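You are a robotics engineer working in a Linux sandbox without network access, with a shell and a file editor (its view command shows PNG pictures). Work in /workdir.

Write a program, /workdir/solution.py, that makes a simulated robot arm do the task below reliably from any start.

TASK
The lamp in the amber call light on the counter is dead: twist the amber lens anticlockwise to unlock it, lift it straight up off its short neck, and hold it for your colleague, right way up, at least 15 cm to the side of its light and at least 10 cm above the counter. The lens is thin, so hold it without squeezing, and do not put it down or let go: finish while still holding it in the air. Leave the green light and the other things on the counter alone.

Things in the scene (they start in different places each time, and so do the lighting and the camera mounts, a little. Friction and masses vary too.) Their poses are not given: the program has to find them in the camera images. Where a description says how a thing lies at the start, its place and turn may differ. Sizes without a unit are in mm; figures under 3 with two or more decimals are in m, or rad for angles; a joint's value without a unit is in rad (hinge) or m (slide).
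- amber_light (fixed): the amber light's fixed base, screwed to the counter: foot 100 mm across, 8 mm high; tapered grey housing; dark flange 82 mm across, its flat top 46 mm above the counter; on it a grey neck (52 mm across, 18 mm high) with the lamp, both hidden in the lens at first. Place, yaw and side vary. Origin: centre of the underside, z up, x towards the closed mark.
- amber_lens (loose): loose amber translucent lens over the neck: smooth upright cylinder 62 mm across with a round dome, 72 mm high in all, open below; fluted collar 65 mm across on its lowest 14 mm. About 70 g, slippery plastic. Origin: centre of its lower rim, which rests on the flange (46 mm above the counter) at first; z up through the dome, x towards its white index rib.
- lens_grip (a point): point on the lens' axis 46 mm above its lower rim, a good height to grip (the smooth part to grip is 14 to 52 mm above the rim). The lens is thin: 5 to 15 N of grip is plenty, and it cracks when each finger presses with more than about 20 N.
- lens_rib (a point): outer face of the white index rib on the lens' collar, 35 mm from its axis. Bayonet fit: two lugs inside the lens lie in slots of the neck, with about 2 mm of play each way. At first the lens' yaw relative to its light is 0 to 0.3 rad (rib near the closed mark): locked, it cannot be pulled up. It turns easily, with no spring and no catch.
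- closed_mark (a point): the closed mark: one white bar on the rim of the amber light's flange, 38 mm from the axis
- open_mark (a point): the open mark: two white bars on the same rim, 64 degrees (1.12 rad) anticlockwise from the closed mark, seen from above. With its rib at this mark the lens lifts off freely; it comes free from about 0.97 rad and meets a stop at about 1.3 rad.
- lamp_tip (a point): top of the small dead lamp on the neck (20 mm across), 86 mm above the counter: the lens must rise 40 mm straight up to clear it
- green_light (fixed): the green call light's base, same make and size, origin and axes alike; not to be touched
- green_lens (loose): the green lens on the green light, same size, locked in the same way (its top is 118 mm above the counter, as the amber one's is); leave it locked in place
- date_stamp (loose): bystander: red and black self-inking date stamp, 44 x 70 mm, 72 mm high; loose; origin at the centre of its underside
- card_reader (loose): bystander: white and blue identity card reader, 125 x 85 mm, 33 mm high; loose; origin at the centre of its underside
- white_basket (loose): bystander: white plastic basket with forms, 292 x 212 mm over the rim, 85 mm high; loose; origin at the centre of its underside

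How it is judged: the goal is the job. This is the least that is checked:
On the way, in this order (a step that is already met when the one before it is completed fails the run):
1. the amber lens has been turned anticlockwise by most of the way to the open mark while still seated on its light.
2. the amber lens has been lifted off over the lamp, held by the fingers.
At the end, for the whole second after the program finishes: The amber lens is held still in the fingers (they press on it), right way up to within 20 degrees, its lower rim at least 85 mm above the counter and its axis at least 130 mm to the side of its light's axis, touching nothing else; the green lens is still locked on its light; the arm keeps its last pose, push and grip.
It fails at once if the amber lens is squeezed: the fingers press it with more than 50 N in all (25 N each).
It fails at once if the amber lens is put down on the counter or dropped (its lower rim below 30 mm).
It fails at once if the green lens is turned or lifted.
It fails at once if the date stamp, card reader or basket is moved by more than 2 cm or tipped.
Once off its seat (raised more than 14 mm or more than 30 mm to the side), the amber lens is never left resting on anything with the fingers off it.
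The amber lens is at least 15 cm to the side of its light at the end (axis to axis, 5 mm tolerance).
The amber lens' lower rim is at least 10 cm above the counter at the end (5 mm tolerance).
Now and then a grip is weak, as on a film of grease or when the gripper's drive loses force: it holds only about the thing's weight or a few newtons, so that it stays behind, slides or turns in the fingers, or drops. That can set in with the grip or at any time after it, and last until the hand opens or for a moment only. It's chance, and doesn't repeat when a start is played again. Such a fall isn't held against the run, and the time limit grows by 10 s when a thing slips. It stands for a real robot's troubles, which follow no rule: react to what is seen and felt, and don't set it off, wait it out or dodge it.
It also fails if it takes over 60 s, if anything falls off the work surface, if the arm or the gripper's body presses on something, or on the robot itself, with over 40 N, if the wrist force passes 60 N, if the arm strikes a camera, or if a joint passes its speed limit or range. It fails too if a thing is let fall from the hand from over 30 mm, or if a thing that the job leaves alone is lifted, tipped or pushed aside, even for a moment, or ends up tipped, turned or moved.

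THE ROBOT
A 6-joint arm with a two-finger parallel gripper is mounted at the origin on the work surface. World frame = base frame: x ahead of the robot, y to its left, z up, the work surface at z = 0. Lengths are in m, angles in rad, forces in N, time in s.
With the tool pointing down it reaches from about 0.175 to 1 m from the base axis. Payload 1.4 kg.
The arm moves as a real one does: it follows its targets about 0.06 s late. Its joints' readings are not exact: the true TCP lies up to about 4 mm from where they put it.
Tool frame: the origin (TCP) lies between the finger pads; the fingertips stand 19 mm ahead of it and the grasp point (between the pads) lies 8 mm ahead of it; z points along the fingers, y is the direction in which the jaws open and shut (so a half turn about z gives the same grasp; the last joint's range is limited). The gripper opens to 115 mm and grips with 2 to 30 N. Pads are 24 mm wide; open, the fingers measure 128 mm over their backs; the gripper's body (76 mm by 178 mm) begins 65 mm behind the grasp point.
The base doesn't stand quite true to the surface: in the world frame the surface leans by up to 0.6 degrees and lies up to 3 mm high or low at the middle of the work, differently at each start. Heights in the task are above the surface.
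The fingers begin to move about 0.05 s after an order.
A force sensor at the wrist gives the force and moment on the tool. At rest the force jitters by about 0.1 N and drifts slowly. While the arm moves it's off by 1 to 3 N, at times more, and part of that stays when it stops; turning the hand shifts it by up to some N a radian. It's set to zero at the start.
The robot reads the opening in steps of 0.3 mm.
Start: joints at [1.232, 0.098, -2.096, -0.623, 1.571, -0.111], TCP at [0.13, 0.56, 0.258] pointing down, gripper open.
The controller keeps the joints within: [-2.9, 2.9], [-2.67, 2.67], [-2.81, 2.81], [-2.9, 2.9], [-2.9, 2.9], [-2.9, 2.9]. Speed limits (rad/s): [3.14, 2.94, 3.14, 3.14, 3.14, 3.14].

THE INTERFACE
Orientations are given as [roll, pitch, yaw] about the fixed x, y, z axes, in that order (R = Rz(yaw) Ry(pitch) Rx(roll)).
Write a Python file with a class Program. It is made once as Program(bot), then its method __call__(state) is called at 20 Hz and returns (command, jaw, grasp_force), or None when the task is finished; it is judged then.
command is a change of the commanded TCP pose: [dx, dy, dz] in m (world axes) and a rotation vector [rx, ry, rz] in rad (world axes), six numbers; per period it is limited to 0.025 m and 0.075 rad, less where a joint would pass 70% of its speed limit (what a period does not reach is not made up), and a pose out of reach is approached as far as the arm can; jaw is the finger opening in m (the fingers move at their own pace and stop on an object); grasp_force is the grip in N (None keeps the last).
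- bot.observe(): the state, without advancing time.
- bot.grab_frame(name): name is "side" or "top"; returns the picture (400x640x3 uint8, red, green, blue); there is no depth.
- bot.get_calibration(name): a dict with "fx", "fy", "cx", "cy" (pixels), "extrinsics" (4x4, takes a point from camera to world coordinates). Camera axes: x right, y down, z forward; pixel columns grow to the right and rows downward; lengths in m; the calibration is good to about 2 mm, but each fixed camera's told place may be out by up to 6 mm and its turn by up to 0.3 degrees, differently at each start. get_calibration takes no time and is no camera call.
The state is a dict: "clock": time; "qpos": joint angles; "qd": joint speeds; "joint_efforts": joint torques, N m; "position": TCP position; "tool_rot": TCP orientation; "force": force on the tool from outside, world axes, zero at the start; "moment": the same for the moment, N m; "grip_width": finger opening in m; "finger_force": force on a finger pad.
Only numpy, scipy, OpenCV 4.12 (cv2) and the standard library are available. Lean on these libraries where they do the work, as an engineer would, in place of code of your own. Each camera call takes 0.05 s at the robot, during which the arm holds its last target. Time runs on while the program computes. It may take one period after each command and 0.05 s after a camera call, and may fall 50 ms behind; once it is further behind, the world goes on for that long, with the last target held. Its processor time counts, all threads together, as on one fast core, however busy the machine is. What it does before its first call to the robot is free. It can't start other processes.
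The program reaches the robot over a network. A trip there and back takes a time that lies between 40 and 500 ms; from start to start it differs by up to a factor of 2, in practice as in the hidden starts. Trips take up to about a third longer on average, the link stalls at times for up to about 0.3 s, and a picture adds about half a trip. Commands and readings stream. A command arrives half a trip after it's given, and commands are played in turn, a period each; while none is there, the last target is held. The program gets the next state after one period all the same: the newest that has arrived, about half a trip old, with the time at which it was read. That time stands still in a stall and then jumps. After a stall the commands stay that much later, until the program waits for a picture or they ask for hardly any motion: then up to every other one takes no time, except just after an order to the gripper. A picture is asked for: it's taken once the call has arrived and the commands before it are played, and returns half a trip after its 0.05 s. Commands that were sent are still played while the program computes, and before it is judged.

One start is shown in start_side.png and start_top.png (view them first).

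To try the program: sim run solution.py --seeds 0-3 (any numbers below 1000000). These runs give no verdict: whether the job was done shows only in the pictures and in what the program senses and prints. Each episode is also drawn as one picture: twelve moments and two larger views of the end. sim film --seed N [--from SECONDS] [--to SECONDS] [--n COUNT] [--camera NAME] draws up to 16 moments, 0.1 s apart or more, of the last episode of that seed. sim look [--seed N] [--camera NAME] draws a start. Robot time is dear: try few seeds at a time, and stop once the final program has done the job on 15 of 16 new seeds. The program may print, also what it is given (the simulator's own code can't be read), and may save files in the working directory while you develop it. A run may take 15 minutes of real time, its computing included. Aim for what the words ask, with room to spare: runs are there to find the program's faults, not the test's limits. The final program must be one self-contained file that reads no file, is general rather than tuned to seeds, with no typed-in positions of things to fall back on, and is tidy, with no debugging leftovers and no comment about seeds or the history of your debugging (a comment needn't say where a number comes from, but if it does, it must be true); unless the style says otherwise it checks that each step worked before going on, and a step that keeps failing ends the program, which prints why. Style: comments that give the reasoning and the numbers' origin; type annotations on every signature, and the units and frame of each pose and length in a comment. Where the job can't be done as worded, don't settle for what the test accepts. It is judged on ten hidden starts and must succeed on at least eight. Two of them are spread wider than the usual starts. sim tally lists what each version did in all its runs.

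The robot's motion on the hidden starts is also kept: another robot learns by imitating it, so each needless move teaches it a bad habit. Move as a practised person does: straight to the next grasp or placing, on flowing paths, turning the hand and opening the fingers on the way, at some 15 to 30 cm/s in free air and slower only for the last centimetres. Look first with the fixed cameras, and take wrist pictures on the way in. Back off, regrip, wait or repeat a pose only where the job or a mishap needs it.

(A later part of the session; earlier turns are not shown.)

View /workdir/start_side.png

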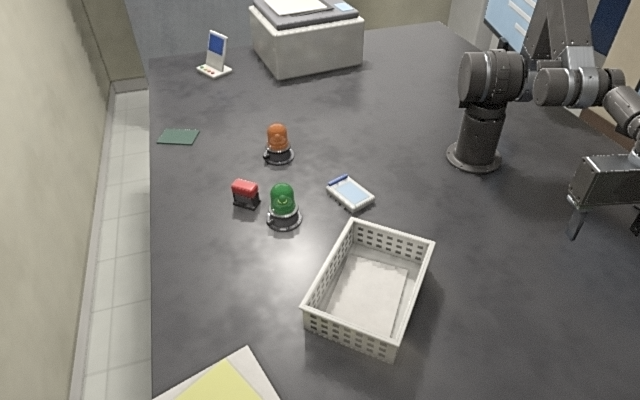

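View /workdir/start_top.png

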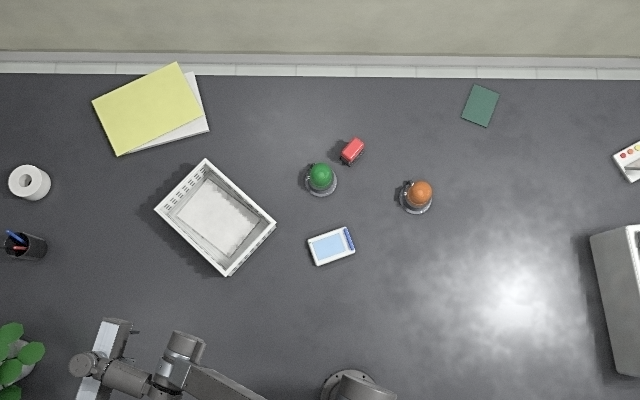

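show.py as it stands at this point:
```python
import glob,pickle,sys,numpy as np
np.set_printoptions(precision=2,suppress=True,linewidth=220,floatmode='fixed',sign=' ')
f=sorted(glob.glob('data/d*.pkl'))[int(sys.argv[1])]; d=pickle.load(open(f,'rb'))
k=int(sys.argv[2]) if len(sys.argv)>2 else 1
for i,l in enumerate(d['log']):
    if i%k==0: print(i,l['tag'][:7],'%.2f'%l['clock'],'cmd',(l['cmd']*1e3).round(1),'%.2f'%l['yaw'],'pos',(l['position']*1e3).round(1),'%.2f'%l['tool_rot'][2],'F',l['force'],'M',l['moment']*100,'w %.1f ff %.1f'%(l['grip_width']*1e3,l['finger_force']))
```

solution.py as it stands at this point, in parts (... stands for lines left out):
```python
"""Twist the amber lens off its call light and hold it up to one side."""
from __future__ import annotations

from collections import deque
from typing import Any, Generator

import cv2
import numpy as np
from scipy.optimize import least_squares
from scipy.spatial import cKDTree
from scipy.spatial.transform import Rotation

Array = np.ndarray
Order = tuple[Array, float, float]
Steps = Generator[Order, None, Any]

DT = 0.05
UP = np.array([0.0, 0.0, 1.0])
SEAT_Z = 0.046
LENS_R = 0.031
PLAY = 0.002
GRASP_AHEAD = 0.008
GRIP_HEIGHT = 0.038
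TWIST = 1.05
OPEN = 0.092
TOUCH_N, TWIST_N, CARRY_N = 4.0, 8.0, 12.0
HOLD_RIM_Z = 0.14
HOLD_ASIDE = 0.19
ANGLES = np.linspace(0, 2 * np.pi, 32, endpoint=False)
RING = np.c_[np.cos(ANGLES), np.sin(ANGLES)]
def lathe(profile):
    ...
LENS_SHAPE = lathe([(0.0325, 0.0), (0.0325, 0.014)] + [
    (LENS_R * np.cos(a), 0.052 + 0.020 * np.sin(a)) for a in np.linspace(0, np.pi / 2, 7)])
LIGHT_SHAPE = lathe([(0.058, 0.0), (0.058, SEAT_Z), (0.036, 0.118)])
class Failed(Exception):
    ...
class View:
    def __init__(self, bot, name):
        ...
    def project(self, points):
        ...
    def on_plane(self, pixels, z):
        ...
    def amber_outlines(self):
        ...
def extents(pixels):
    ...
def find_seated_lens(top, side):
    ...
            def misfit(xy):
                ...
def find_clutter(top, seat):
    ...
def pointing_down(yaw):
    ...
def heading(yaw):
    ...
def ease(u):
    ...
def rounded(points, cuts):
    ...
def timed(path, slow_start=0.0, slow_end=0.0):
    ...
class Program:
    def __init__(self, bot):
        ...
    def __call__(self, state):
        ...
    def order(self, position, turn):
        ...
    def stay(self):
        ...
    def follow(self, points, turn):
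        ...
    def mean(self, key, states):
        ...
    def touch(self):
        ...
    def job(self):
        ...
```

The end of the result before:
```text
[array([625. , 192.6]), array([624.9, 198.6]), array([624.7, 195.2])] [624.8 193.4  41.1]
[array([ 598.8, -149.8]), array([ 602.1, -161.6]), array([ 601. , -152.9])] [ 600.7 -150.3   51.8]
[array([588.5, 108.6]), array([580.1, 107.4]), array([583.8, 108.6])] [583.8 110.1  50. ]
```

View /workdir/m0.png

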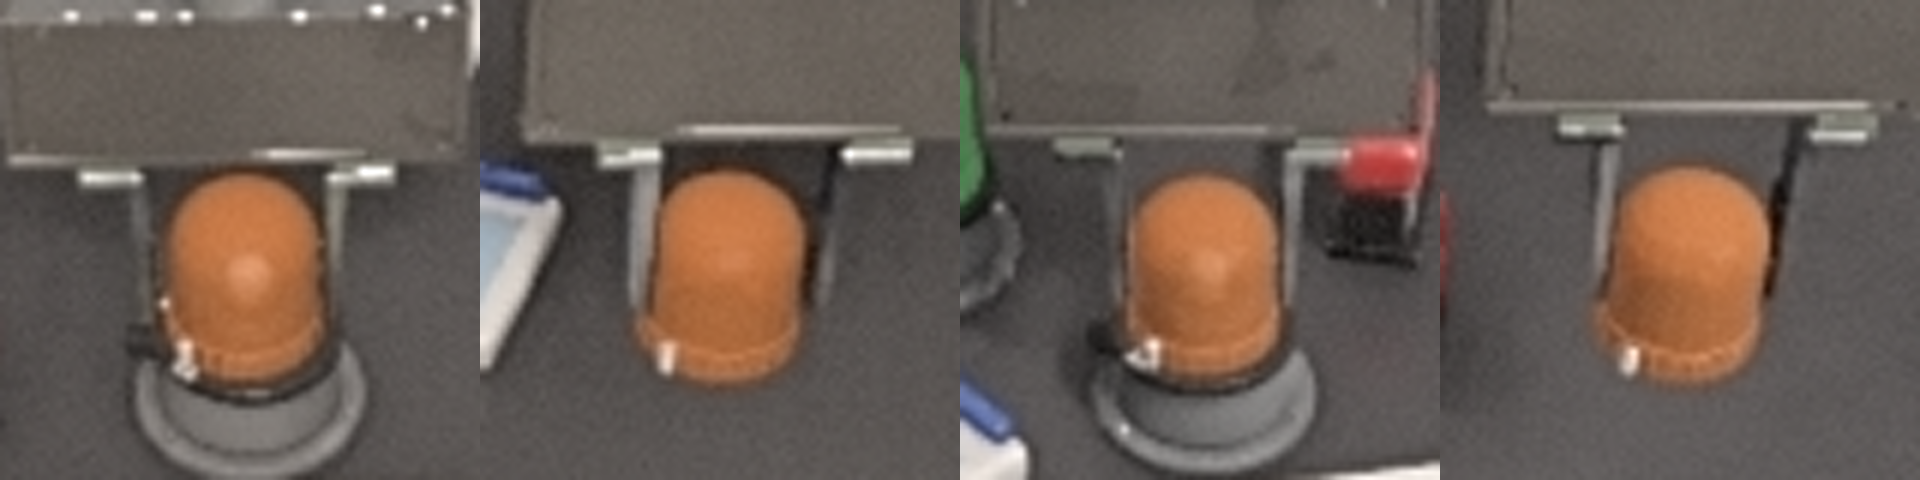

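```bash
cd /workdir; cat > solution.py <<'E'
"""Twist the amber lens off its call light and hold it up to one side.

The two fixed cameras find the lens to within about a centimetre. That is enough to get the
fingers round it, but not to twist it on a neck with 2 mm of play, so the hand finds the neck's
axis by feel as it grips and twists. Meeting the bayonet's stop shows both that the lens is
unlocked and that the grip holds. A lens that slips is looked for and taken again.

Units: m, rad, N, s; image lengths in pixels. Points, directions and orientations are in the
world (robot base) frame unless a comment names another frame.
"""
from __future__ import annotations

from collections import deque
from typing import Any, Callable, Generator, NamedTuple, Sequence

import cv2
import numpy as np
from scipy.optimize import least_squares
from scipy.spatial import cKDTree
from scipy.spatial.transform import Rotation

Array = np.ndarray
State = dict[str, Any]
Order = tuple[Array, float, float]  # TCP step (m, rotation vector in rad), jaw (m), grip (N)
Steps = Generator[Order, None, Any]  # a piece of behaviour: yields one order per period

DT = 0.05  # s, control period
UP = np.array([0.0, 0.0, 1.0])

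# Sizes from the task sheet, m.
SEAT_Z = 0.046  # top of the flange, where the lens' rim rests
LENS_R = 0.031
LENS_H = 0.072
PLAY = 0.002  # of the lens on its neck, each way
GRASP_AHEAD = 0.008  # grasp point ahead of the TCP

# Grip.
GRIP_HEIGHT = 0.042  # m above the rim: the upper part of the smooth band (14 to 52 mm)
HELD_WIDTH = 0.063  # m, the opening read with both pads on the lens (measured)
LOST_WIDTH = 0.060  # m; any narrower and the pads are on the dome or on nothing
OPEN_WIDTH = 0.098  # m, 17 mm of room each side for the cameras' error
MAX_OFF_PAD = 0.011  # m, lens axis from the pads' middle; the pads end at 12 mm
# While the hand is off centre, one finger takes twice the ordered force (measured), so on the
# neck the order stays under half of the 20 N that cracks the lens.
TOUCH_N, TWIST_N = 4.0, 8.0
CARRY_N, FIRM_N = 12.0, 15.0  # once centred; the latter if the lens is seen to slide

# Twist.
MIN_TO_STOP = 1.0  # rad; the stop is at 1.3 and the lens starts at 0 to 0.3
MAX_TO_STOP = 1.42  # rad; if the hand turns further than this, the lens is not following
EASE_BACK = 0.13  # rad from the stop, towards the open mark (1.12), so the lugs do not rub
FELT_N = 2.5  # smaller side forces may be the sensor's error

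# Hold: 15 cm aside and 10 cm up are asked for. The pads can slide 2 cm before the opening shows it.
HOLD_ASIDE = 0.185  # m, axis to axis
HOLD_RIM_Z = 0.135  # m; this also clears the green lens (118 mm)

# Motion.
CRUISE, CREEP = 0.28, 0.06  # m/s, in free air and next to things
ACCELERATION = 0.6  # m/s^2
SPIN = 1.1  # rad/s, peak; the controller allows 1.5
KNOCK_N = 30.0  # half of the wrist's limit
ATTEMPTS = 5

RING = np.array([[np.cos(a), np.sin(a)] for a in np.linspace(0, 2 * np.pi, 32, endpoint=False)])


class Failed(Exception):
    """The job cannot go on."""


class Mishap(Exception):
    """A step went wrong and can be tried again."""


class Lens(NamedTuple):
    """Pose of the lens."""

    origin: Array  # centre of its rim, m
    axis: Array  # unit vector through the dome


# ---------------------------------------------------------------------------------- geometry

def heading(yaw: float) -> Array:
    """Level unit vector at this yaw (rad)."""
    return np.array([np.cos(yaw), np.sin(yaw), 0.0])


def bearing(vector: Array) -> float:
    """Yaw of a vector, rad."""
    return float(np.arctan2(vector[1], vector[0]))


def pointing_down(yaw: float) -> Rotation:
    """Tool pointing down with its x axis (along the pads' width) at this yaw (rad)."""
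    return Rotation.from_euler("xyz", [np.pi, 0.0, yaw])


def tipping(axis: Array) -> Rotation:
    """The shortest rotation that takes UP to this unit vector."""
    return Rotation.from_rotvec(np.arccos(np.clip(axis[2], -1, 1)) * heading(bearing(axis) + np.pi / 2))


def lathe(profile: Sequence[tuple[float, float]]) -> Array:
    """Points on a solid of revolution about z, from (radius, height) pairs, m."""
    return np.vstack([np.c_[r * RING, np.full(len(RING), z)] for r, z in profile])


# The lens in its own frame: collar, then a dome that starts where the smooth band ends.
LENS_SHAPE = lathe([(0.0325, 0.0), (0.0325, 0.014)] + [
    (LENS_R * np.cos(a), 0.052 + 0.020 * np.sin(a)) for a in np.linspace(0, np.pi / 2, 7)])
# A whole light in its own frame, a little oversize.
LIGHT_SHAPE = lathe([(0.058, 0.0), (0.058, SEAT_Z), (0.036, SEAT_Z + LENS_H)])


# ------------------------------------------------------------------------------------ vision

class Camera:
    """A fixed camera and its latest picture."""

    def __init__(self, bot: Any, name: str) -> None:
        self.bot, self.name = bot, name
        calibration = bot.get_calibration(name)
        self.focal = np.array([calibration["fx"], calibration["fy"]])
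        self.centre = np.array([calibration["cx"], calibration["cy"]])
        pose = np.array(calibration["extrinsics"])
        self.axes, self.eye = pose[:3, :3], pose[:3, 3]  # camera to world; m
        self.image = np.empty(0)
        self.outlines: list[Array] = []  # of the amber patches, pixels

    def project(self, points: Array) -> Array:
        """Pixels of world points (m)."""
        local = (points - self.eye) @ self.axes
        return self.centre + self.focal * local[..., :2] / local[..., 2:]

    def on_plane(self, pixels: Array, z: float) -> Array:
        """World points (m) at height z (m) seen at these pixels."""
        flat = (pixels - self.centre) / self.focal
        rays = np.concatenate([flat, np.ones_like(flat[..., :1])], -1) @ self.axes.T
        return self.eye + rays * (z - self.eye[2]) / rays[..., 2:]

    def look(self) -> None:
        """Take a picture and outline the amber patches that are about the lens' size."""
        self.image = self.bot.grab_frame(self.name)
        # The lens' hue (about 13 of 180) lies between the red stamp's and the yellow papers'.
        mask = cv2.inRange(cv2.cvtColor(self.image, cv2.COLOR_RGB2HSV), (6, 80, 60), (21, 255, 255))
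        _, labels, stats, _ = cv2.connectedComponentsWithStats(mask)
        self.outlines = []
        for label, (x, y, w, h, area) in enumerate(stats[1:], 1):
            if not 100 < area < 3000:
                continue
            left, top = max(x - 4, 0), max(y - 4, 0)
            box = np.s_[top:y + h + 4, left:x + w + 4]
            red, green, blue = cv2.split(self.image[box].astype(np.float32))
            own = (labels[box] == label).astype(np.uint8)
            amber = np.minimum(red - green, green - blue) * cv2.dilate(own, np.ones((5, 5)))
            # The edge is where the colour has fallen to half, found to a quarter of a pixel.
            fine = cv2.resize(amber, None, fx=4, fy=4) > np.median(amber[own > 0]) / 2
            contours, _ = cv2.findContours(fine.astype(np.uint8), cv2.RETR_EXTERNAL, cv2.CHAIN_APPROX_NONE)
            edge = max(contours, key=cv2.contourArea)[:, 0]
            self.outlines.append((edge + 0.5) / 4 - 0.5 + [left, top])

    def outline_near(self, point: Array, within: float) -> Array | None:
        """The outline nearest to a world point (m), unless it is over `within` pixels away."""
        gaps = [np.linalg.norm(outline.mean(0) - self.project(point)) for outline in self.outlines]
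        return self.outlines[int(np.argmin(gaps))] if gaps and min(gaps) < within else None

    def misfit(self, outline: Array, lens: Lens) -> Array:
        """How far the lens' silhouette reaches past an outline in 32 directions, pixels."""
        shape = self.project(tipping(lens.axis).apply(LENS_SHAPE) + lens.origin)
        # On sample pictures the outline lay 0.3 pixel inside the model.
        excess = (shape @ RING.T).max(0) - (outline @ RING.T).max(0) - 0.3
        # Something in front can make the outline smaller but never larger, so excess counts less.
        return np.where(excess > 0, np.tanh(excess), excess)


def fit_lens(views: Sequence[tuple[Camera, Array]], pose: Callable[[Array], Lens],
             unknowns: int) -> tuple[Lens, float]:
    """Fit pose(v), from v = 0, to the cameras' outlines; returns it and its rms misfit (pixels)."""
    def misfit(v: Array) -> Array:
        lens = pose(v)
        return np.concatenate([camera.misfit(outline, lens) for camera, outline in views])

    fit = least_squares(misfit, np.zeros(unknowns), x_scale=0.01, ftol=1e-3, max_nfev=30)
    return pose(fit.x), float(np.sqrt(np.mean(fit.fun ** 2)))


def fit_seated(camera: Camera, outline: Array) -> tuple[Lens, float]:
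    """Fit an upright lens at the flange's height to one outline."""
    guess = camera.on_plane(outline.mean(0), SEAT_Z + LENS_H / 2) - UP * LENS_H / 2
    return fit_lens([(camera, outline)], lambda v: Lens(guess + [*v, 0.0], UP), 2)


def find_seat(top: Camera, side: Camera) -> tuple[Array, dict[Camera, Array]]:
    """The seated lens' origin (m) from both cameras, and where each camera alone puts it."""
    fits = [fit_seated(top, outline) for outline in top.outlines]
    lens, error = min(fits, key=lambda fit: fit[1], default=(None, np.inf))
    if error > 1.0:
        raise Failed("the top camera shows no amber lens")
    alone = {top: lens.origin}
    outline = side.outline_near(lens.origin + UP * LENS_H / 2, 25)
    if outline is not None:
        alone[side] = fit_seated(side, outline)[0].origin

    def disagreement(xy: Array) -> Array:
        return np.concatenate([c.project(np.r_[xy, SEAT_Z]) - c.project(p) for c, p in alone.items()])

    return np.r_[least_squares(disagreement, lens.origin[:2]).x, SEAT_Z], alone


def find_loose_lens(top: Camera, side: Camera) -> Lens | None:
    """The lens in any pose, from both cameras; None unless both show it."""
    fits = []
    for above in top.outlines:
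        middle = top.on_plane(above.mean(0), 0.05)
        beside = side.outline_near(middle, 35)
        if beside is None:
            continue
        # Start from every way it can come to rest: upright, on its dome, or on its side.
        for start in [UP, -UP] + [heading(a) for a in np.arange(6) * np.pi / 3]:
            def pose(v: Array, frame: Rotation = tipping(start), middle: Array = middle) -> Lens:
                # v[3:] is how far the dome's top swings, m, so that all unknowns weigh alike.
                axis = (frame * Rotation.from_rotvec([*v[3:] / (LENS_H / 2), 0.0])).apply(UP)
                return Lens(middle + v[:3] - axis * LENS_H / 2, axis)

            fits.append(fit_lens([(top, above), (side, beside)], pose, 5))
    lens, error = min(fits, key=lambda fit: fit[1], default=(None, np.inf))
    return lens if error < 1.0 else None


def find_clutter(top: Camera, seat: Array) -> cKDTree:
    """Points (x, y in m) on everything but the amber light at `seat` (m).

    The counter is plain and its glare is soft, so sharp edges mean things. They are placed at
    75 mm, about the height of those that the fingers could meet.
    """
    edges = cv2.Canny(cv2.GaussianBlur(top.image, (3, 3), 0), 90, 180)
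    light = top.project(LIGHT_SHAPE + [*seat[:2], 0.0]).round().astype(np.int32)
    cv2.fillConvexPoly(edges, cv2.convexHull(light), 0)
    return cKDTree(top.on_plane(np.argwhere(edges)[:, ::-1], 0.075)[:, :2])


# ---------------------------------------------------------------------------------- planning

def choose_yaw(clutter: cKDTree, spot: Array, liked: float) -> float:
    """Hand yaw (rad) near `liked` at which the open fingers have room around `spot` (m)."""
    # This range leaves the last joint room for the whole twist.
    yaws = bearing(spot) + np.linspace(-1.6, 0.8, 49)
    fingers = [[(spot + k * OPEN_WIDTH / 2 * heading(yaw + np.pi / 2))[:2] for k in (-1, 1)] for yaw in yaws]
    room = clutter.query(fingers)[0].min(1)
    # 30 mm covers a finger's own size and the cameras' error; 1 rad of turning is worth 5 mm.
    return float(yaws[np.argmax(np.minimum(room, 0.030) - 0.005 * np.abs(yaws - liked))])


def choose_hold(clutter: cKDTree, seat: Array) -> Array:
    """Where to hold the lens' origin (m): over bare counter, where a slip would hit nothing."""
    ways = np.array([seat[:2] + d * RING for d in (0.11, 0.15, HOLD_ASIDE)])
    room = clutter.query(ways)[0].mean(0)
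    reach = np.linalg.norm(ways[-1], axis=1)
    room[(reach < 0.35) | (reach > 0.75)] = -1.0  # keep to the comfortable part of the reach
    return np.r_[ways[-1, np.argmax(room)], HOLD_RIM_Z]


def rounded(points: Sequence[Array], cuts: Sequence[tuple[float, float]]) -> Array:
    """Polyline (m) through the points, each corner rounded off over its (before, after) cut (m)."""
    parts = [points[0]]
    u = np.linspace(0, 1, 30)[:, None]
    for before, corner, after, lengths in zip(points, points[1:], points[2:], cuts):
        a, b = (corner + (end - corner) * min(0.5, cut / max(np.linalg.norm(end - corner), 1e-6))
                for end, cut in zip((before, after), lengths))
        parts.append((1 - u) ** 2 * a + 2 * u * (1 - u) * corner + u ** 2 * b)
    return np.vstack(parts + [points[-1]])


def timed(path: Array, least_time: float, creep: tuple[float, float]) -> Array:
    """One point (m) per period along a path, from rest to rest, in at least `least_time` (s).

    `creep` gives the lengths (m) at its start and end that are taken slowly.
    """
    along = np.r_[0, np.cumsum(np.linalg.norm(np.diff(path, axis=0), axis=1) + 1e-9)]
    s = np.linspace(0, along[-1], 300)
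    limit = np.where((s < creep[0]) | (s > s[-1] - creep[1]), CREEP, CRUISE)
    limit[[0, -1]] = 0.0
    # The highest speed at each place from which every limit can still be met.
    speed = np.sqrt((limit ** 2 + 2 * ACCELERATION * np.abs(s[:, None] - s)).min(1))
    t = np.r_[0, np.cumsum(2 * s[1] / (speed[1:] + speed[:-1]))]
    ticks = np.linspace(0, t[-1], int(max(t[-1], least_time) / DT) + 2)[1:]
    return np.stack([np.interp(np.interp(ticks, t, s), along, path[:, k]) for k in range(3)], 1)


class AxisFilter:
    """Kalman filter for the neck's axis and for where the lens sits along the pads.

    State, m: the axis' x and y, and the lens' offset from the TCP along the tool's x axis.
    A side force means that the lens has used up its play, so the axis lies PLAY further on in
    the force's direction. Each reading is tied to the pose at which it was taken, so that the
    link's delay cannot make the correction overshoot.
    """

    def __init__(self, position: Array, yaw: float, spread: float) -> None:
        """Start at the TCP's position (m) and yaw (rad); `spread` (m) is the offset's deviation."""
        self.mean = np.r_[position[:2], 0.0]
        slide = np.r_[heading(yaw)[:2], 1.0]  # moves axis and offset together: closing cannot feel it
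        self.cov = spread ** 2 * np.outer(slide, slide) + (PLAY / 2) ** 2 * np.eye(3)
        self.z = float(position[2])  # m, TCP height at which the lens is neither pushed nor pulled

    def update(self, state: State, force: Array, first: bool = False) -> None:
        """Take in a reading with its force (N); the `first` one sets the axis across the jaws."""
        position, yaw = state["position"], state["tool_rot"][2]
        along, across = heading(yaw)[:2], heading(yaw + np.pi / 2)[:2]
        self.cov += 0.0002 ** 2 * np.eye(3)  # the lens can roll a little on one pad
        if abs(force[2]) > FELT_N:
            self.z += 0.3 * (position[2] + 0.0005 * np.sign(force[2]) - self.z)
        if np.linalg.norm(force[:2]) < FELT_N:
            return
        # Jaws wider than the lens: it touches only the finger that is being pushed.
        gap = np.sign(force[:2] @ across) * max(0.0, state["grip_width"] - HELD_WIDTH) / 2
        if first:
            self.mean[:2] += (gap + PLAY * np.sign(force[:2] @ across)) * across
            return
        push = force[:2] / np.linalg.norm(force[:2])
        row = np.r_[push, -push @ along]
        surprise = push @ (position[:2] + gap * across) + PLAY - row @ self.mean
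        gain = self.cov @ row / (row @ self.cov @ row + 0.002 ** 2)
        self.mean += gain * surprise
        self.cov -= np.outer(gain, row @ self.cov)

    def hand(self, yaw: float) -> Array:
        """TCP position (m) that keeps the lens on the axis at this yaw (rad)."""
        return np.r_[self.mean[:2] - self.mean[2] * heading(yaw)[:2], self.z]


# ----------------------------------------------------------------------------------- program

class Program:
    """Runs the job as a generator that yields one order per period."""

    def __init__(self, bot: Any) -> None:
        self.top, self.side = Camera(bot, "top"), Camera(bot, "side")
        self.state: State = bot.observe()
        self.recent = deque([self.state], maxlen=60)  # readings, without repeats
        # The commanded TCP pose (m); it runs ahead of the readings by the link's delay.
        self.target = np.array(self.state["position"])
        self.turn = Rotation.from_euler("xyz", self.state["tool_rot"])
        self.jaw, self.grip = OPEN_WIDTH, TOUCH_N
        self.zero = np.zeros(6)  # wrist force and moment with the fingers free
        self.held = Lens(np.zeros(3), -UP)  # in the tool frame, once gripped

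        self.top.look()
        self.side.look()
        self.seat = np.zeros(3)  # origin of the seated lens, m
        self.seen_at: dict[Camera, Array] = {}  # the same by each camera alone
        self.steps = self.job()

    def __call__(self, state: State) -> Order | None:
        self.state = state
        if state["clock"] > self.recent[-1]["clock"]:
            self.recent.append(state)
        try:
            return next(self.steps, None)
        except Failed as reason:
            print(f"Giving up: {reason}.")
            return None

    # ---- the job

    def job(self) -> Steps:
        """Take the lens, from wherever it is, and hold it up; try again after a mishap."""
        self.seat, self.seen_at = find_seat(self.top, self.side)
        clutter = find_clutter(self.top, self.seat)
        hold = choose_hold(clutter, self.seat)
        # After a typical twist the side camera should see the lens between the fingers.
        yaw = choose_yaw(clutter, self.seat, bearing(self.side.eye - self.seat) - 1.2)
        loose: Lens | None = None  # the lens' pose if it is off its seat
        for attempt in range(ATTEMPTS):
            lifted = False
            try:
                if loose is None:
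                    yield from self.reach(Lens(self.seat, UP), pointing_down(yaw))
                    yield from self.unlock(yaw, fresh=attempt == 0)
                else:
                    yield from self.pick_up(loose, clutter)
                lifted = True
                yield from self.carry(hold, seated=loose is None)
                yield from self.check_hold()
                return
            except Mishap as mishap:
                print(f"At {self.state['clock']:.1f} s {mishap}.")
            yield from self.release()
            if lifted or loose is not None:
                loose = yield from self.search()
        raise Failed(f"the lens was not secured in {ATTEMPTS} attempts")

    def reach(self, lens: Lens, turn: Rotation) -> Steps:
        """Bring the open fingers round the lens, coming in along the tool's axis."""
        back = -turn.apply(UP)
        grasp = lens.origin + GRIP_HEIGHT * lens.axis + GRASP_AHEAD * back
        if np.linalg.norm(np.cross(self.target - grasp, back)) < 0.015:  # already in line
            path = np.array([self.target, grasp])
        else:
            # The last 6 cm are straight, which is from before the fingertips pass the dome's top.
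            over = grasp + 0.12 * back
            over[2] = max(over[2], 0.19)  # fingertips 5 cm above the tallest thing
            path = rounded([self.target, over, grasp], [(0.15, 0.06)])
        yield from self.follow(path, turn, turning=(0.0, 0.8), creep=(0.0, 0.01))
        self.held = Lens(turn.inv().apply(lens.origin - grasp), turn.inv().apply(lens.axis))

    def unlock(self, yaw: float, fresh: bool) -> Steps:
        """Grip the seated lens at this yaw (rad) and twist it about its own axis to the stop."""
        yield from self.touch()
        # The cameras' error is some 5 mm; it is less once the axis has been felt.
        axis = AxisFilter(self.state["position"], yaw, 0.005 if fresh else 0.003)
        axis.update(self.state, self.load()[:3], first=True)
        try:
            yield from self.twist(axis, yaw, MIN_TO_STOP if fresh else 0.0)
        finally:
            self.seat[:2] = axis.mean[:2]
        if abs(axis.mean[2]) > MAX_OFF_PAD:
            raise Mishap("the lens is at the edge of the pads")
        self.held.origin[0] = axis.mean[2]

    def twist(self, axis: AxisFilter, yaw: float, sure: float) -> Steps:
        """Turn anticlockwise from `yaw` until the stop is felt; it is at least `sure` away (rad)."""
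        angle, rate, seen = 0.0, 0.0, self.state["clock"]
        for _ in range(round(10 / DT)):
            load = self.load()
            if self.state["clock"] > seen:
                seen = self.state["clock"]
                axis.update(self.state, load[:3])
            self.check_grip()
            turned = (self.state["tool_rot"][2] - yaw + np.pi) % (2 * np.pi) - np.pi
            # Measured: the lens turns with under 0.05 N m, and each newton that presses it on its
            # light adds about 0.012 N m. The stop takes all the pads can give, about 0.5 N m.
            lever = axis.mean[2] * heading(yaw + turned)
            torque = np.cross(lever, load[:3])[2] - load[5]
            if turned > sure - 0.15 and torque > 0.14 + 0.015 * np.linalg.norm(load[:3]):
                return
            if turned > MAX_TO_STOP:
                raise Mishap("the fingers slid round the lens without meeting the stop")

            shift = axis.hand(yaw + angle) - self.target
            if np.linalg.norm(shift) > 0.002:
                wanted = 0.0  # get on the axis first
            else:
                self.grip = TWIST_N
                # Slow where the stop may come, since news of it arrives late, and under side load.
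                wanted = 0.8 if angle < sure - 0.05 and np.linalg.norm(load[:2]) < 8.0 else 0.4
            rate += np.clip(wanted - rate, -3.0 * DT, 3.0 * DT)
            angle = min(angle + rate * DT, MAX_TO_STOP + 0.05)
            shift = axis.hand(yaw + angle) - self.target
            shift *= min(1.0, 0.03 * DT / max(np.linalg.norm(shift), 1e-9))  # at most 3 cm/s
            yield self.order(self.target + shift, pointing_down(yaw + angle))
        raise Mishap("the twist did not come to an end")

    def pick_up(self, lens: Lens, clutter: cKDTree) -> Steps:
        """Grip a lens that has fallen off its seat."""
        tilt = np.arccos(np.clip(lens.axis[2], -1, 1))
        if tilt > 2.1:
            raise Failed("the lens lies on its dome, and one grip cannot turn it over")
        if tilt < 0.2:  # upright, within the fit's error
            lens = Lens(lens.origin + (lens.axis - UP) * LENS_H / 2, UP)
            turn = pointing_down(choose_yaw(clutter, lens.origin, bearing(self.side.eye - lens.origin)))
        else:
            # Jaws level and across the lens. The hand leans towards the dome by at most 45 degrees,
            # and so leans no more than that the other way once a lying lens is stood up.
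            lean = min(tilt, np.pi / 4)
            towards = bearing(lens.axis)
            yaw = towards if np.cos(towards - bearing(lens.origin)) > 0 else towards + np.pi
            turn = tipping(np.cos(lean) * UP + np.sin(lean) * heading(towards)) * pointing_down(yaw)
        yield from self.reach(lens, turn)
        yield from self.touch()

    def carry(self, hold: Array, seated: bool) -> Steps:
        """Lift the lens straight up and sweep it, upright, to `hold` (its origin, m)."""
        self.grip = CARRY_N
        lens = self.in_hand(self.target, self.turn)
        turn = tipping(lens.axis).inv() * self.turn
        if seated:
            turn = Rotation.from_rotvec(-EASE_BACK * UP) * turn
        elif np.linalg.norm((lens.origin - self.seat)[:2]) > HOLD_ASIDE:
            hold = np.r_[lens.origin[:2], HOLD_RIM_Z]  # far enough aside already
        end = hold - turn.apply(self.held.origin)
        # From the seat the path is straight for 55 mm; the lamp is cleared after 40 mm.
        path = rounded([self.target, np.r_[self.target[:2], end[2]], end], [(0.034, 0.06)])
        yield from self.follow(path, turn, turning=(0.0, 0.2) if seated else (0.3, 1.0),
                               creep=(0.018, 0.0), watch=self.check_grip)  # the neck is 18 mm high

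    def check_hold(self) -> Steps:
        """See that the lens hangs where it was gripped; if it has slid, grip harder and make up the height."""
        allowed = 0.008  # m, above the error of this measurement
        for _ in range(4):
            self.side.look()  # taken once the move has been played
            self.anchor_cameras()
            yield from self.settle(self.check_grip)
            lens = self.in_hand(self.state["position"], Rotation.from_euler("xyz", self.state["tool_rot"]))
            outline = self.side.outline_near(lens.origin + UP * LENS_H / 2, 25)
            if outline is None:
                print("The side camera cannot see the lens, but the fingers feel it.")
                return
            across = self.turn.apply([0.0, 1.0, 0.0])
            seen, _ = fit_lens([(self.side, outline)], lambda v: Lens(lens.origin + v[0] * across + v[1] * UP, UP), 2)
            slid = lens.origin[2] - seen.origin[2]
            if slid < allowed:
                print(f"Holding the lens {np.linalg.norm((seen.origin - self.seat)[:2]):.3f} m aside, "
                      f"its rim {seen.origin[2]:.3f} m up.")
                return
            print(f"The lens has slid {slid * 1000:.0f} mm in the fingers.")
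            self.grip, allowed = FIRM_N, 0.002  # from now on, picture is compared with picture
            self.held = Lens(self.held.origin - slid * self.held.axis, self.held.axis)
            yield from self.follow(np.array([self.target, self.target + slid * UP]), self.turn, watch=self.check_grip)
        raise Failed("the lens keeps sliding in the fingers")

    def search(self) -> Steps:
        """Find the lens after losing it. Returns its pose, or None if it is on its seat."""
        self.anchor_cameras()
        self.side.look()
        outline = self.side.outline_near(self.seat + UP * LENS_H / 2, 10)
        if outline is not None and np.abs(self.side.misfit(outline, Lens(self.seat, UP))).mean() < 0.7:
            return None
        # The hand hides what lies under it. Draw it in towards the base, on the side camera's far side.
        away = bearing(self.target) - 0.8
        clear = 0.33 * heading(away) + 0.26 * UP
        path = rounded([self.target, np.r_[self.target[:2], clear[2]], clear], [(0.04, 0.1)])
        yield from self.follow(path, pointing_down(away + 0.8), turning=(0.2, 1.0))
        for _ in range(4):
            self.side.look()
            before = self.side.outlines
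            self.top.look()
            self.side.look()
            yield self.order(self.target, self.turn)
            lens = find_loose_lens(self.top, self.side)
            if lens is None:
                continue
            now = self.side.outline_near(lens.origin + lens.axis * LENS_H / 2, 25)
            if any(np.linalg.norm(old.mean(0) - now.mean(0)) < 0.5 for old in before):  # not rolling
                return None if np.linalg.norm(lens.origin - self.seat) < 0.007 else lens
        raise Failed("the fallen lens is not in view, or does not come to rest")

    # ---- sensing

    def load(self) -> Array:
        """Force (N) and moment (N m) on the hand since the fingers were last free."""
        return np.r_[self.state["force"], self.state["moment"]] - self.zero

    def check_grip(self) -> None:
        """Raise a Mishap unless the jaws still stand as wide as the lens."""
        if self.state["grip_width"] < LOST_WIDTH:
            raise Mishap("the lens slipped out of the fingers")

    def in_hand(self, position: Array, turn: Rotation) -> Lens:
        """Pose of the held lens for this TCP position (m) and orientation."""
        return Lens(position + turn.apply(self.held.origin), turn.apply(self.held.axis))

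    def anchor_cameras(self) -> None:
        """Shift each camera so that it sees the seat where the hand felt it: this cancels its error."""
        for camera, seen in self.seen_at.items():
            camera.eye += self.seat - seen
            self.seen_at[camera] = self.seat.copy()

    # ---- moving

    def order(self, position: Array, turn: Rotation) -> Order:
        """One period's order towards a TCP pose (m), within the limits so that none of it is lost."""
        if np.linalg.norm(self.state["force"]) > KNOCK_N:
            raise Failed("the hand has run into something")
        move, spin = position - self.target, (turn * self.turn.inv()).as_rotvec()
        move *= min(1.0, 0.02 / max(np.linalg.norm(move), 1e-9))
        spin *= min(1.0, 0.07 / max(np.linalg.norm(spin), 1e-9))
        self.target, self.turn = self.target + move, Rotation.from_rotvec(spin) * self.turn
        return np.r_[move, spin], self.jaw, self.grip

    def follow(self, path: Array, turn: Rotation, turning: tuple[float, float] = (0.0, 1.0),
               creep: tuple[float, float] = (0.0, 0.0), watch: Callable[[], None] | None = None) -> Steps:
        """Follow a TCP path (m), turning smoothly to `turn` between two shares of its time."""
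        start, share = self.turn, turning[1] - turning[0]
        spin = (turn * start.inv()).as_rotvec()
        points = timed(path, np.pi / 2 * np.linalg.norm(spin) / SPIN / share, creep)
        for i, point in enumerate(points, 1):
            if watch:
                watch()
            u = np.clip((i / len(points) - turning[0]) / share, 0, 1)
            yield self.order(point, Rotation.from_rotvec(spin * (1 - np.cos(np.pi * u)) / 2) * start)

    def wait_for(self, done: Callable[[], bool], what: str) -> Steps:
        """Hold the pose until `done`; 3 s is more than the link and the fingers ever need."""
        for _ in range(round(3 / DT)):
            yield self.order(self.target, self.turn)
            if done():
                return
        raise Failed(f"waited in vain for {what}")

    def settle(self, watch: Callable[[], None]) -> Steps:
        """Wait until the readings show the hand at rest at its target."""
        def arrived() -> bool:
            watch()
            return np.linalg.norm(self.state["position"] - self.target) < 0.006 and np.abs(self.state["qd"]).max() < 0.03

        yield from self.wait_for(arrived, "the arm to arrive")

    def touch(self) -> Steps:
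        """Close the fingers lightly until they stop."""
        def stopped() -> bool:
            widths = [state["grip_width"] for state in list(self.recent)[-3:]]
            moved = self.state["finger_force"] > 0.2 or widths[-1] < OPEN_WIDTH - 0.004
            return moved and np.ptp(widths) < 0.0007  # two steps of the reading

        self.jaw, self.grip = 0.0, TOUCH_N
        yield from self.wait_for(stopped, "the fingers to close")
        self.check_grip()
        free = [state for state in self.recent if state["finger_force"] < 0.05][-3:]
        self.zero = np.mean([np.r_[state["force"], state["moment"]] for state in free], axis=0)

    def release(self) -> Steps:
        """Open the fingers where they are."""
        self.jaw = OPEN_WIDTH
        yield from self.wait_for(lambda: self.state["grip_width"] > OPEN_WIDTH - 0.002, "the fingers to open")
E
sed -i "s/names\[1:\]/names[1:3]/" wrap.txt; sed -i "s/l\['tag'\]\[:7\]/l['tag']/" show.py
cat > go.sh <<'E'
cat solution.py ${2:-/dev/null} wrap.txt > dev.py; sim run dev.py --seeds $1
E
cat > plot.py <<'E'
import sys,pickle,numpy as np,cv2
W,H=620,90
cols=[]
for f in sys.argv[1:]:
    L=pickle.load(open(f,'rb'))['log']; t=np.array([l['clock'] for l in L]); t0=[l['clock'] for l in L if 'touch' in l['tag']][0]-.3
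    g=lambda k:np.array([l[k] for l in L])
    P=g('position'); i0=np.argmax(t>t0+.5); C=g('cmd')
    rows=[('F',g('force'),-15,15),('Mz',g('moment')[:,2:],-.7,.2),('yaw',np.c_[g('tool_rot')[:,2],g('yaw')],-.5,2.5),('dxy',np.c_[(P-P[i0])[:,:2],(C-P[i0])[:,:2]]*1e3,-12,12),('z',np.c_[P[:,2],C[:,2]],.08,.2),('w',g('grip_width')[:,None],.055,.075),('ff',g('finger_force')[:,None],0,16)]
    ims=[]
    for n,v,a,b in rows:
        im=np.full((H,W,3),255,np.uint8); X=lambda t:(t-t0)/(t_end-t0)*W; t_end=t[-1]
        for s in range(int(t0)+1,int(t_end)+1): cv2.line(im,(int(X(s)),0),(int(X(s)),H),(225,)*3)
        cv2.line(im,(0,int(b/(b-a)*H)),(W,int(b/(b-a)*H)),(200,)*3)
        for k in range(v.shape[1]): cv2.polylines(im,[np.c_[X(t),np.clip((b-v[:,k])/(b-a)*H,0,H-1)].astype(np.int32)],False,[(0,0,220),(0,150,0),(220,0,0),(200,0,200)][k],1,cv2.LINE_AA)
        cv2.putText(im,f'{n} {a}..{b}',(2,11),0,.4,0); im[-1]=0; im[:,-1]=0; ims.append(im)
    cols.append(np.vstack(ims))
while len(cols)%3 and len(cols)>3: cols.append(cols[0]*0)
cv2.imwrite('m0.png',np.vstack([np.hstack(cols[i:i+3]) for i in range(0,len(cols),3)]))
E
bash go.sh 1-3 | tee out.txt; python3 plot.py $(grep -o '/workdir/data/.*pkl' out.txt)
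```

View /workdir/m0.png

```text
seed 1: ran (10.46 s)
  peaks (forces smoothed over 0.04 s; joint_speed as a share of its limit): {'wrist_N': 8.42, 'joint_speed': 0.26}
  printed:
    Holding the lens 0.178 m aside, its rim 0.133 m up.
    /workdir/data/d1799217490222898942.pkl
seed 2: ran (9.87 s)
  peaks (forces smoothed over 0.04 s; joint_speed as a share of its limit): {'wrist_N': 12.59, 'joint_speed': 0.26}
  printed:
    Holding the lens 0.175 m aside, its rim 0.137 m up.
    /workdir/data/d1799217490222858711.pkl
seed 3: ran (9.87 s)
  peaks (forces smoothed over 0.04 s; joint_speed as a share of its limit): {'wrist_N': 6.97, 'joint_speed': 0.3}
  printed:
    Holding the lens 0.188 m aside, its rim 0.136 m up.
    /workdir/data/d1799217490223282352.pkl
seed 1 drawn, picture: /workdir/pics/film_10_1.png
seed 2 drawn, picture: /workdir/pics/film_10_2.png
seed 3 drawn, picture: /workdir/pics/film_10_3.png
3 run
```

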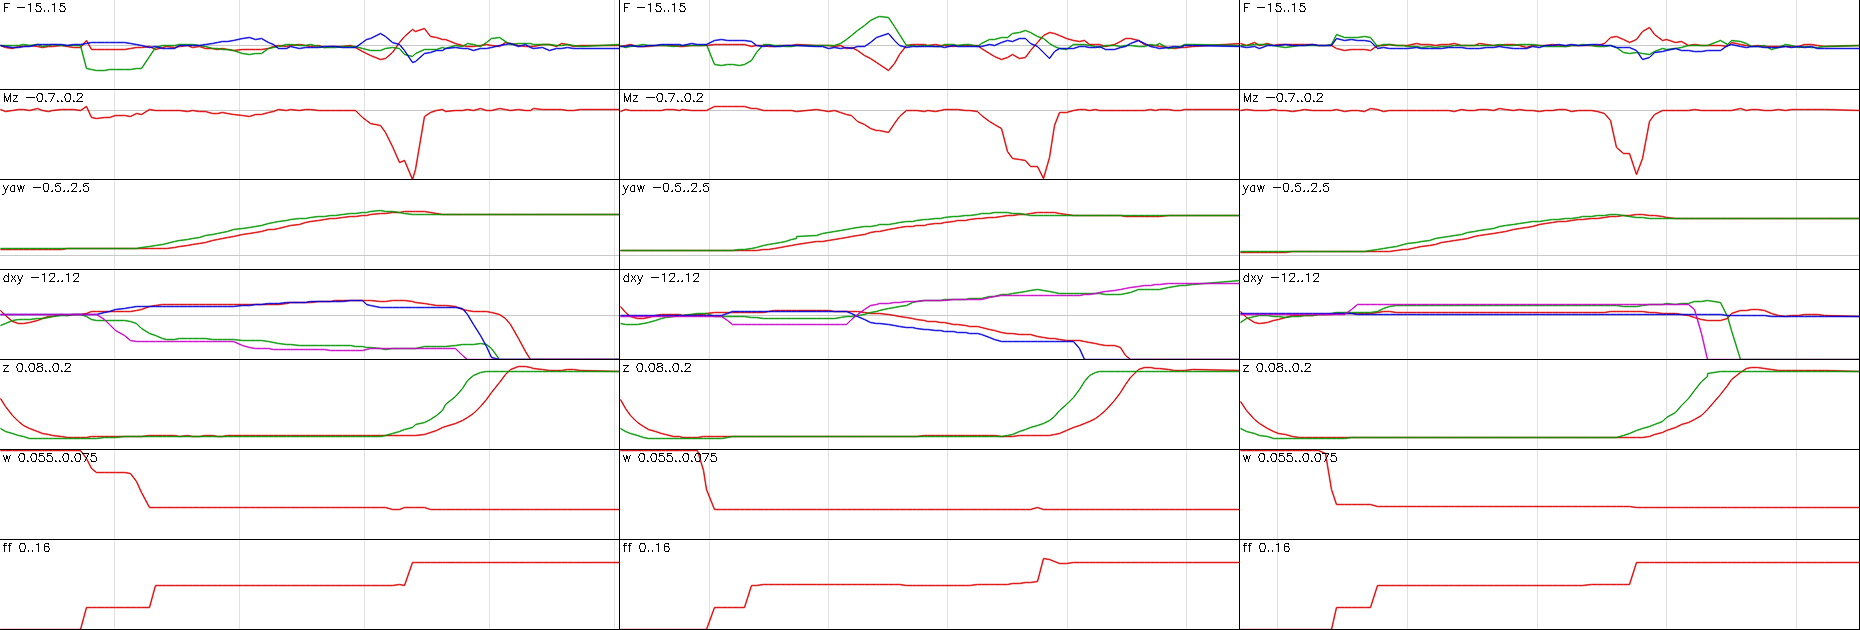

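```bash
cd /workdir; python3 - <<'E'
s=open('solution.py').read()
s=s.replace('''        self.grip = CARRY_N
        lens = self.in_hand(self.target, self.turn)
''','''        lens = self.in_hand(self.target, self.turn)
        free_z = self.target[2] + NECK_H if seated else 0.0  # m, TCP height from which the lens is free

        def watch() -> None:
            self.check_grip()
            if self.target[2] > free_z:
                self.grip = CARRY_N

''')
s=s.replace("creep=(0.018, 0.0), watch=self.check_grip)  # the neck is 18 mm high","creep=(NECK_H, 0.0), watch=watch)")
s=s.replace("LENS_H = 0.072\n","LENS_H = 0.072\nNECK_H = 0.018\n")
s=s.replace("CARRY_N, FIRM_N = 12.0, 15.0  # once centred; the latter","CARRY_N, FIRM_N = 12.0, 15.0  # off the neck; the latter")
s=s.replace('''            self.side.look()  # taken once the move has been played
            self.anchor_cameras()
            yield from self.settle(self.check_grip)
''','''            yield from self.settle()
            self.side.look()
            yield self.order(self.target, self.turn)  # brings a reading as new as the picture
            self.check_grip()
''')
s=s.replace('''        allowed = 0.008''','''        self.anchor_cameras()
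        allowed = 0.008''')
s=s.replace('''    def settle(self, watch: Callable[[], None]) -> Steps:
        """Wait until the readings show the hand at rest at its target."""''','''    def settle(self) -> Steps:
        """Wait until the readings show the hand, with the lens, at rest at its target."""''')
s=s.replace('''bool:
            watch()
''','''bool:
            self.check_grip()
''')
open('solution.py','w').write(s)
E
bash go.sh 4-9 | tee out.txt; python3 plot.py $(grep -o '/workdir/data/.*pkl' out.txt)
```

View /workdir/m0.png

```text
seed 4: ran (9.68 s)
  peaks (forces smoothed over 0.04 s; joint_speed as a share of its limit): {'wrist_N': 4.15, 'joint_speed': 0.26}
  printed:
    Holding the lens 0.185 m aside, its rim 0.135 m up.
    /workdir/data/d1799217544240149572.pkl
seed 5: ran (11.18 s)
  peaks (forces smoothed over 0.04 s; joint_speed as a share of its limit): {'wrist_N': 5.82, 'joint_speed': 0.28}
  printed:
    Holding the lens 0.179 m aside, its rim 0.133 m up.
    /workdir/data/d1799217544050498935.pkl
seed 6: ran (10.42 s)
  peaks (forces smoothed over 0.04 s; joint_speed as a share of its limit): {'wrist_N': 5.25, 'joint_speed': 0.26}
  printed:
    Holding the lens 0.181 m aside, its rim 0.134 m up.
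    /workdir/data/d1799217544594670504.pkl
seed 7: ran (11.24 s)
  peaks (forces smoothed over 0.04 s; joint_speed as a share of its limit): {'wrist_N': 16.07, 'joint_speed': 0.26}
  printed:
    Holding the lens 0.183 m aside, its rim 0.136 m up.
    /workdir/data/d1799217544243230355.pkl
seed 8: ran (9.95 s)
  peaks (forces smoothed over 0.04 s; joint_speed as a share of its limit): {'wrist_N': 8.27, 'joint_speed': 0.26}
  printed:
    Holding the lens 0.188 m aside, its rim 0.135 m up.
    /workdir/data/d1799217565710478338.pkl
seed 9: ran (11.03 s)
  peaks (forces smoothed over 0.04 s; joint_speed as a share of its limit): {'wrist_N': 6.93, 'joint_speed': 0.26}
  printed:
    Holding the lens 0.179 m aside, its rim 0.132 m up.
    /workdir/data/d1799217567974429558.pkl
seed 4 drawn, picture: /workdir/pics/film_16_4.png
seed 5 drawn, picture: /workdir/pics/film_16_5.png
seed 6 drawn, picture: /workdir/pics/film_16_6.png
seed 7 drawn, picture: /workdir/pics/film_16_7.png
seed 8 drawn, picture: /workdir/pics/film_16_8.png
seed 9 drawn, picture: /workdir/pics/film_16_9.png
6 run
```

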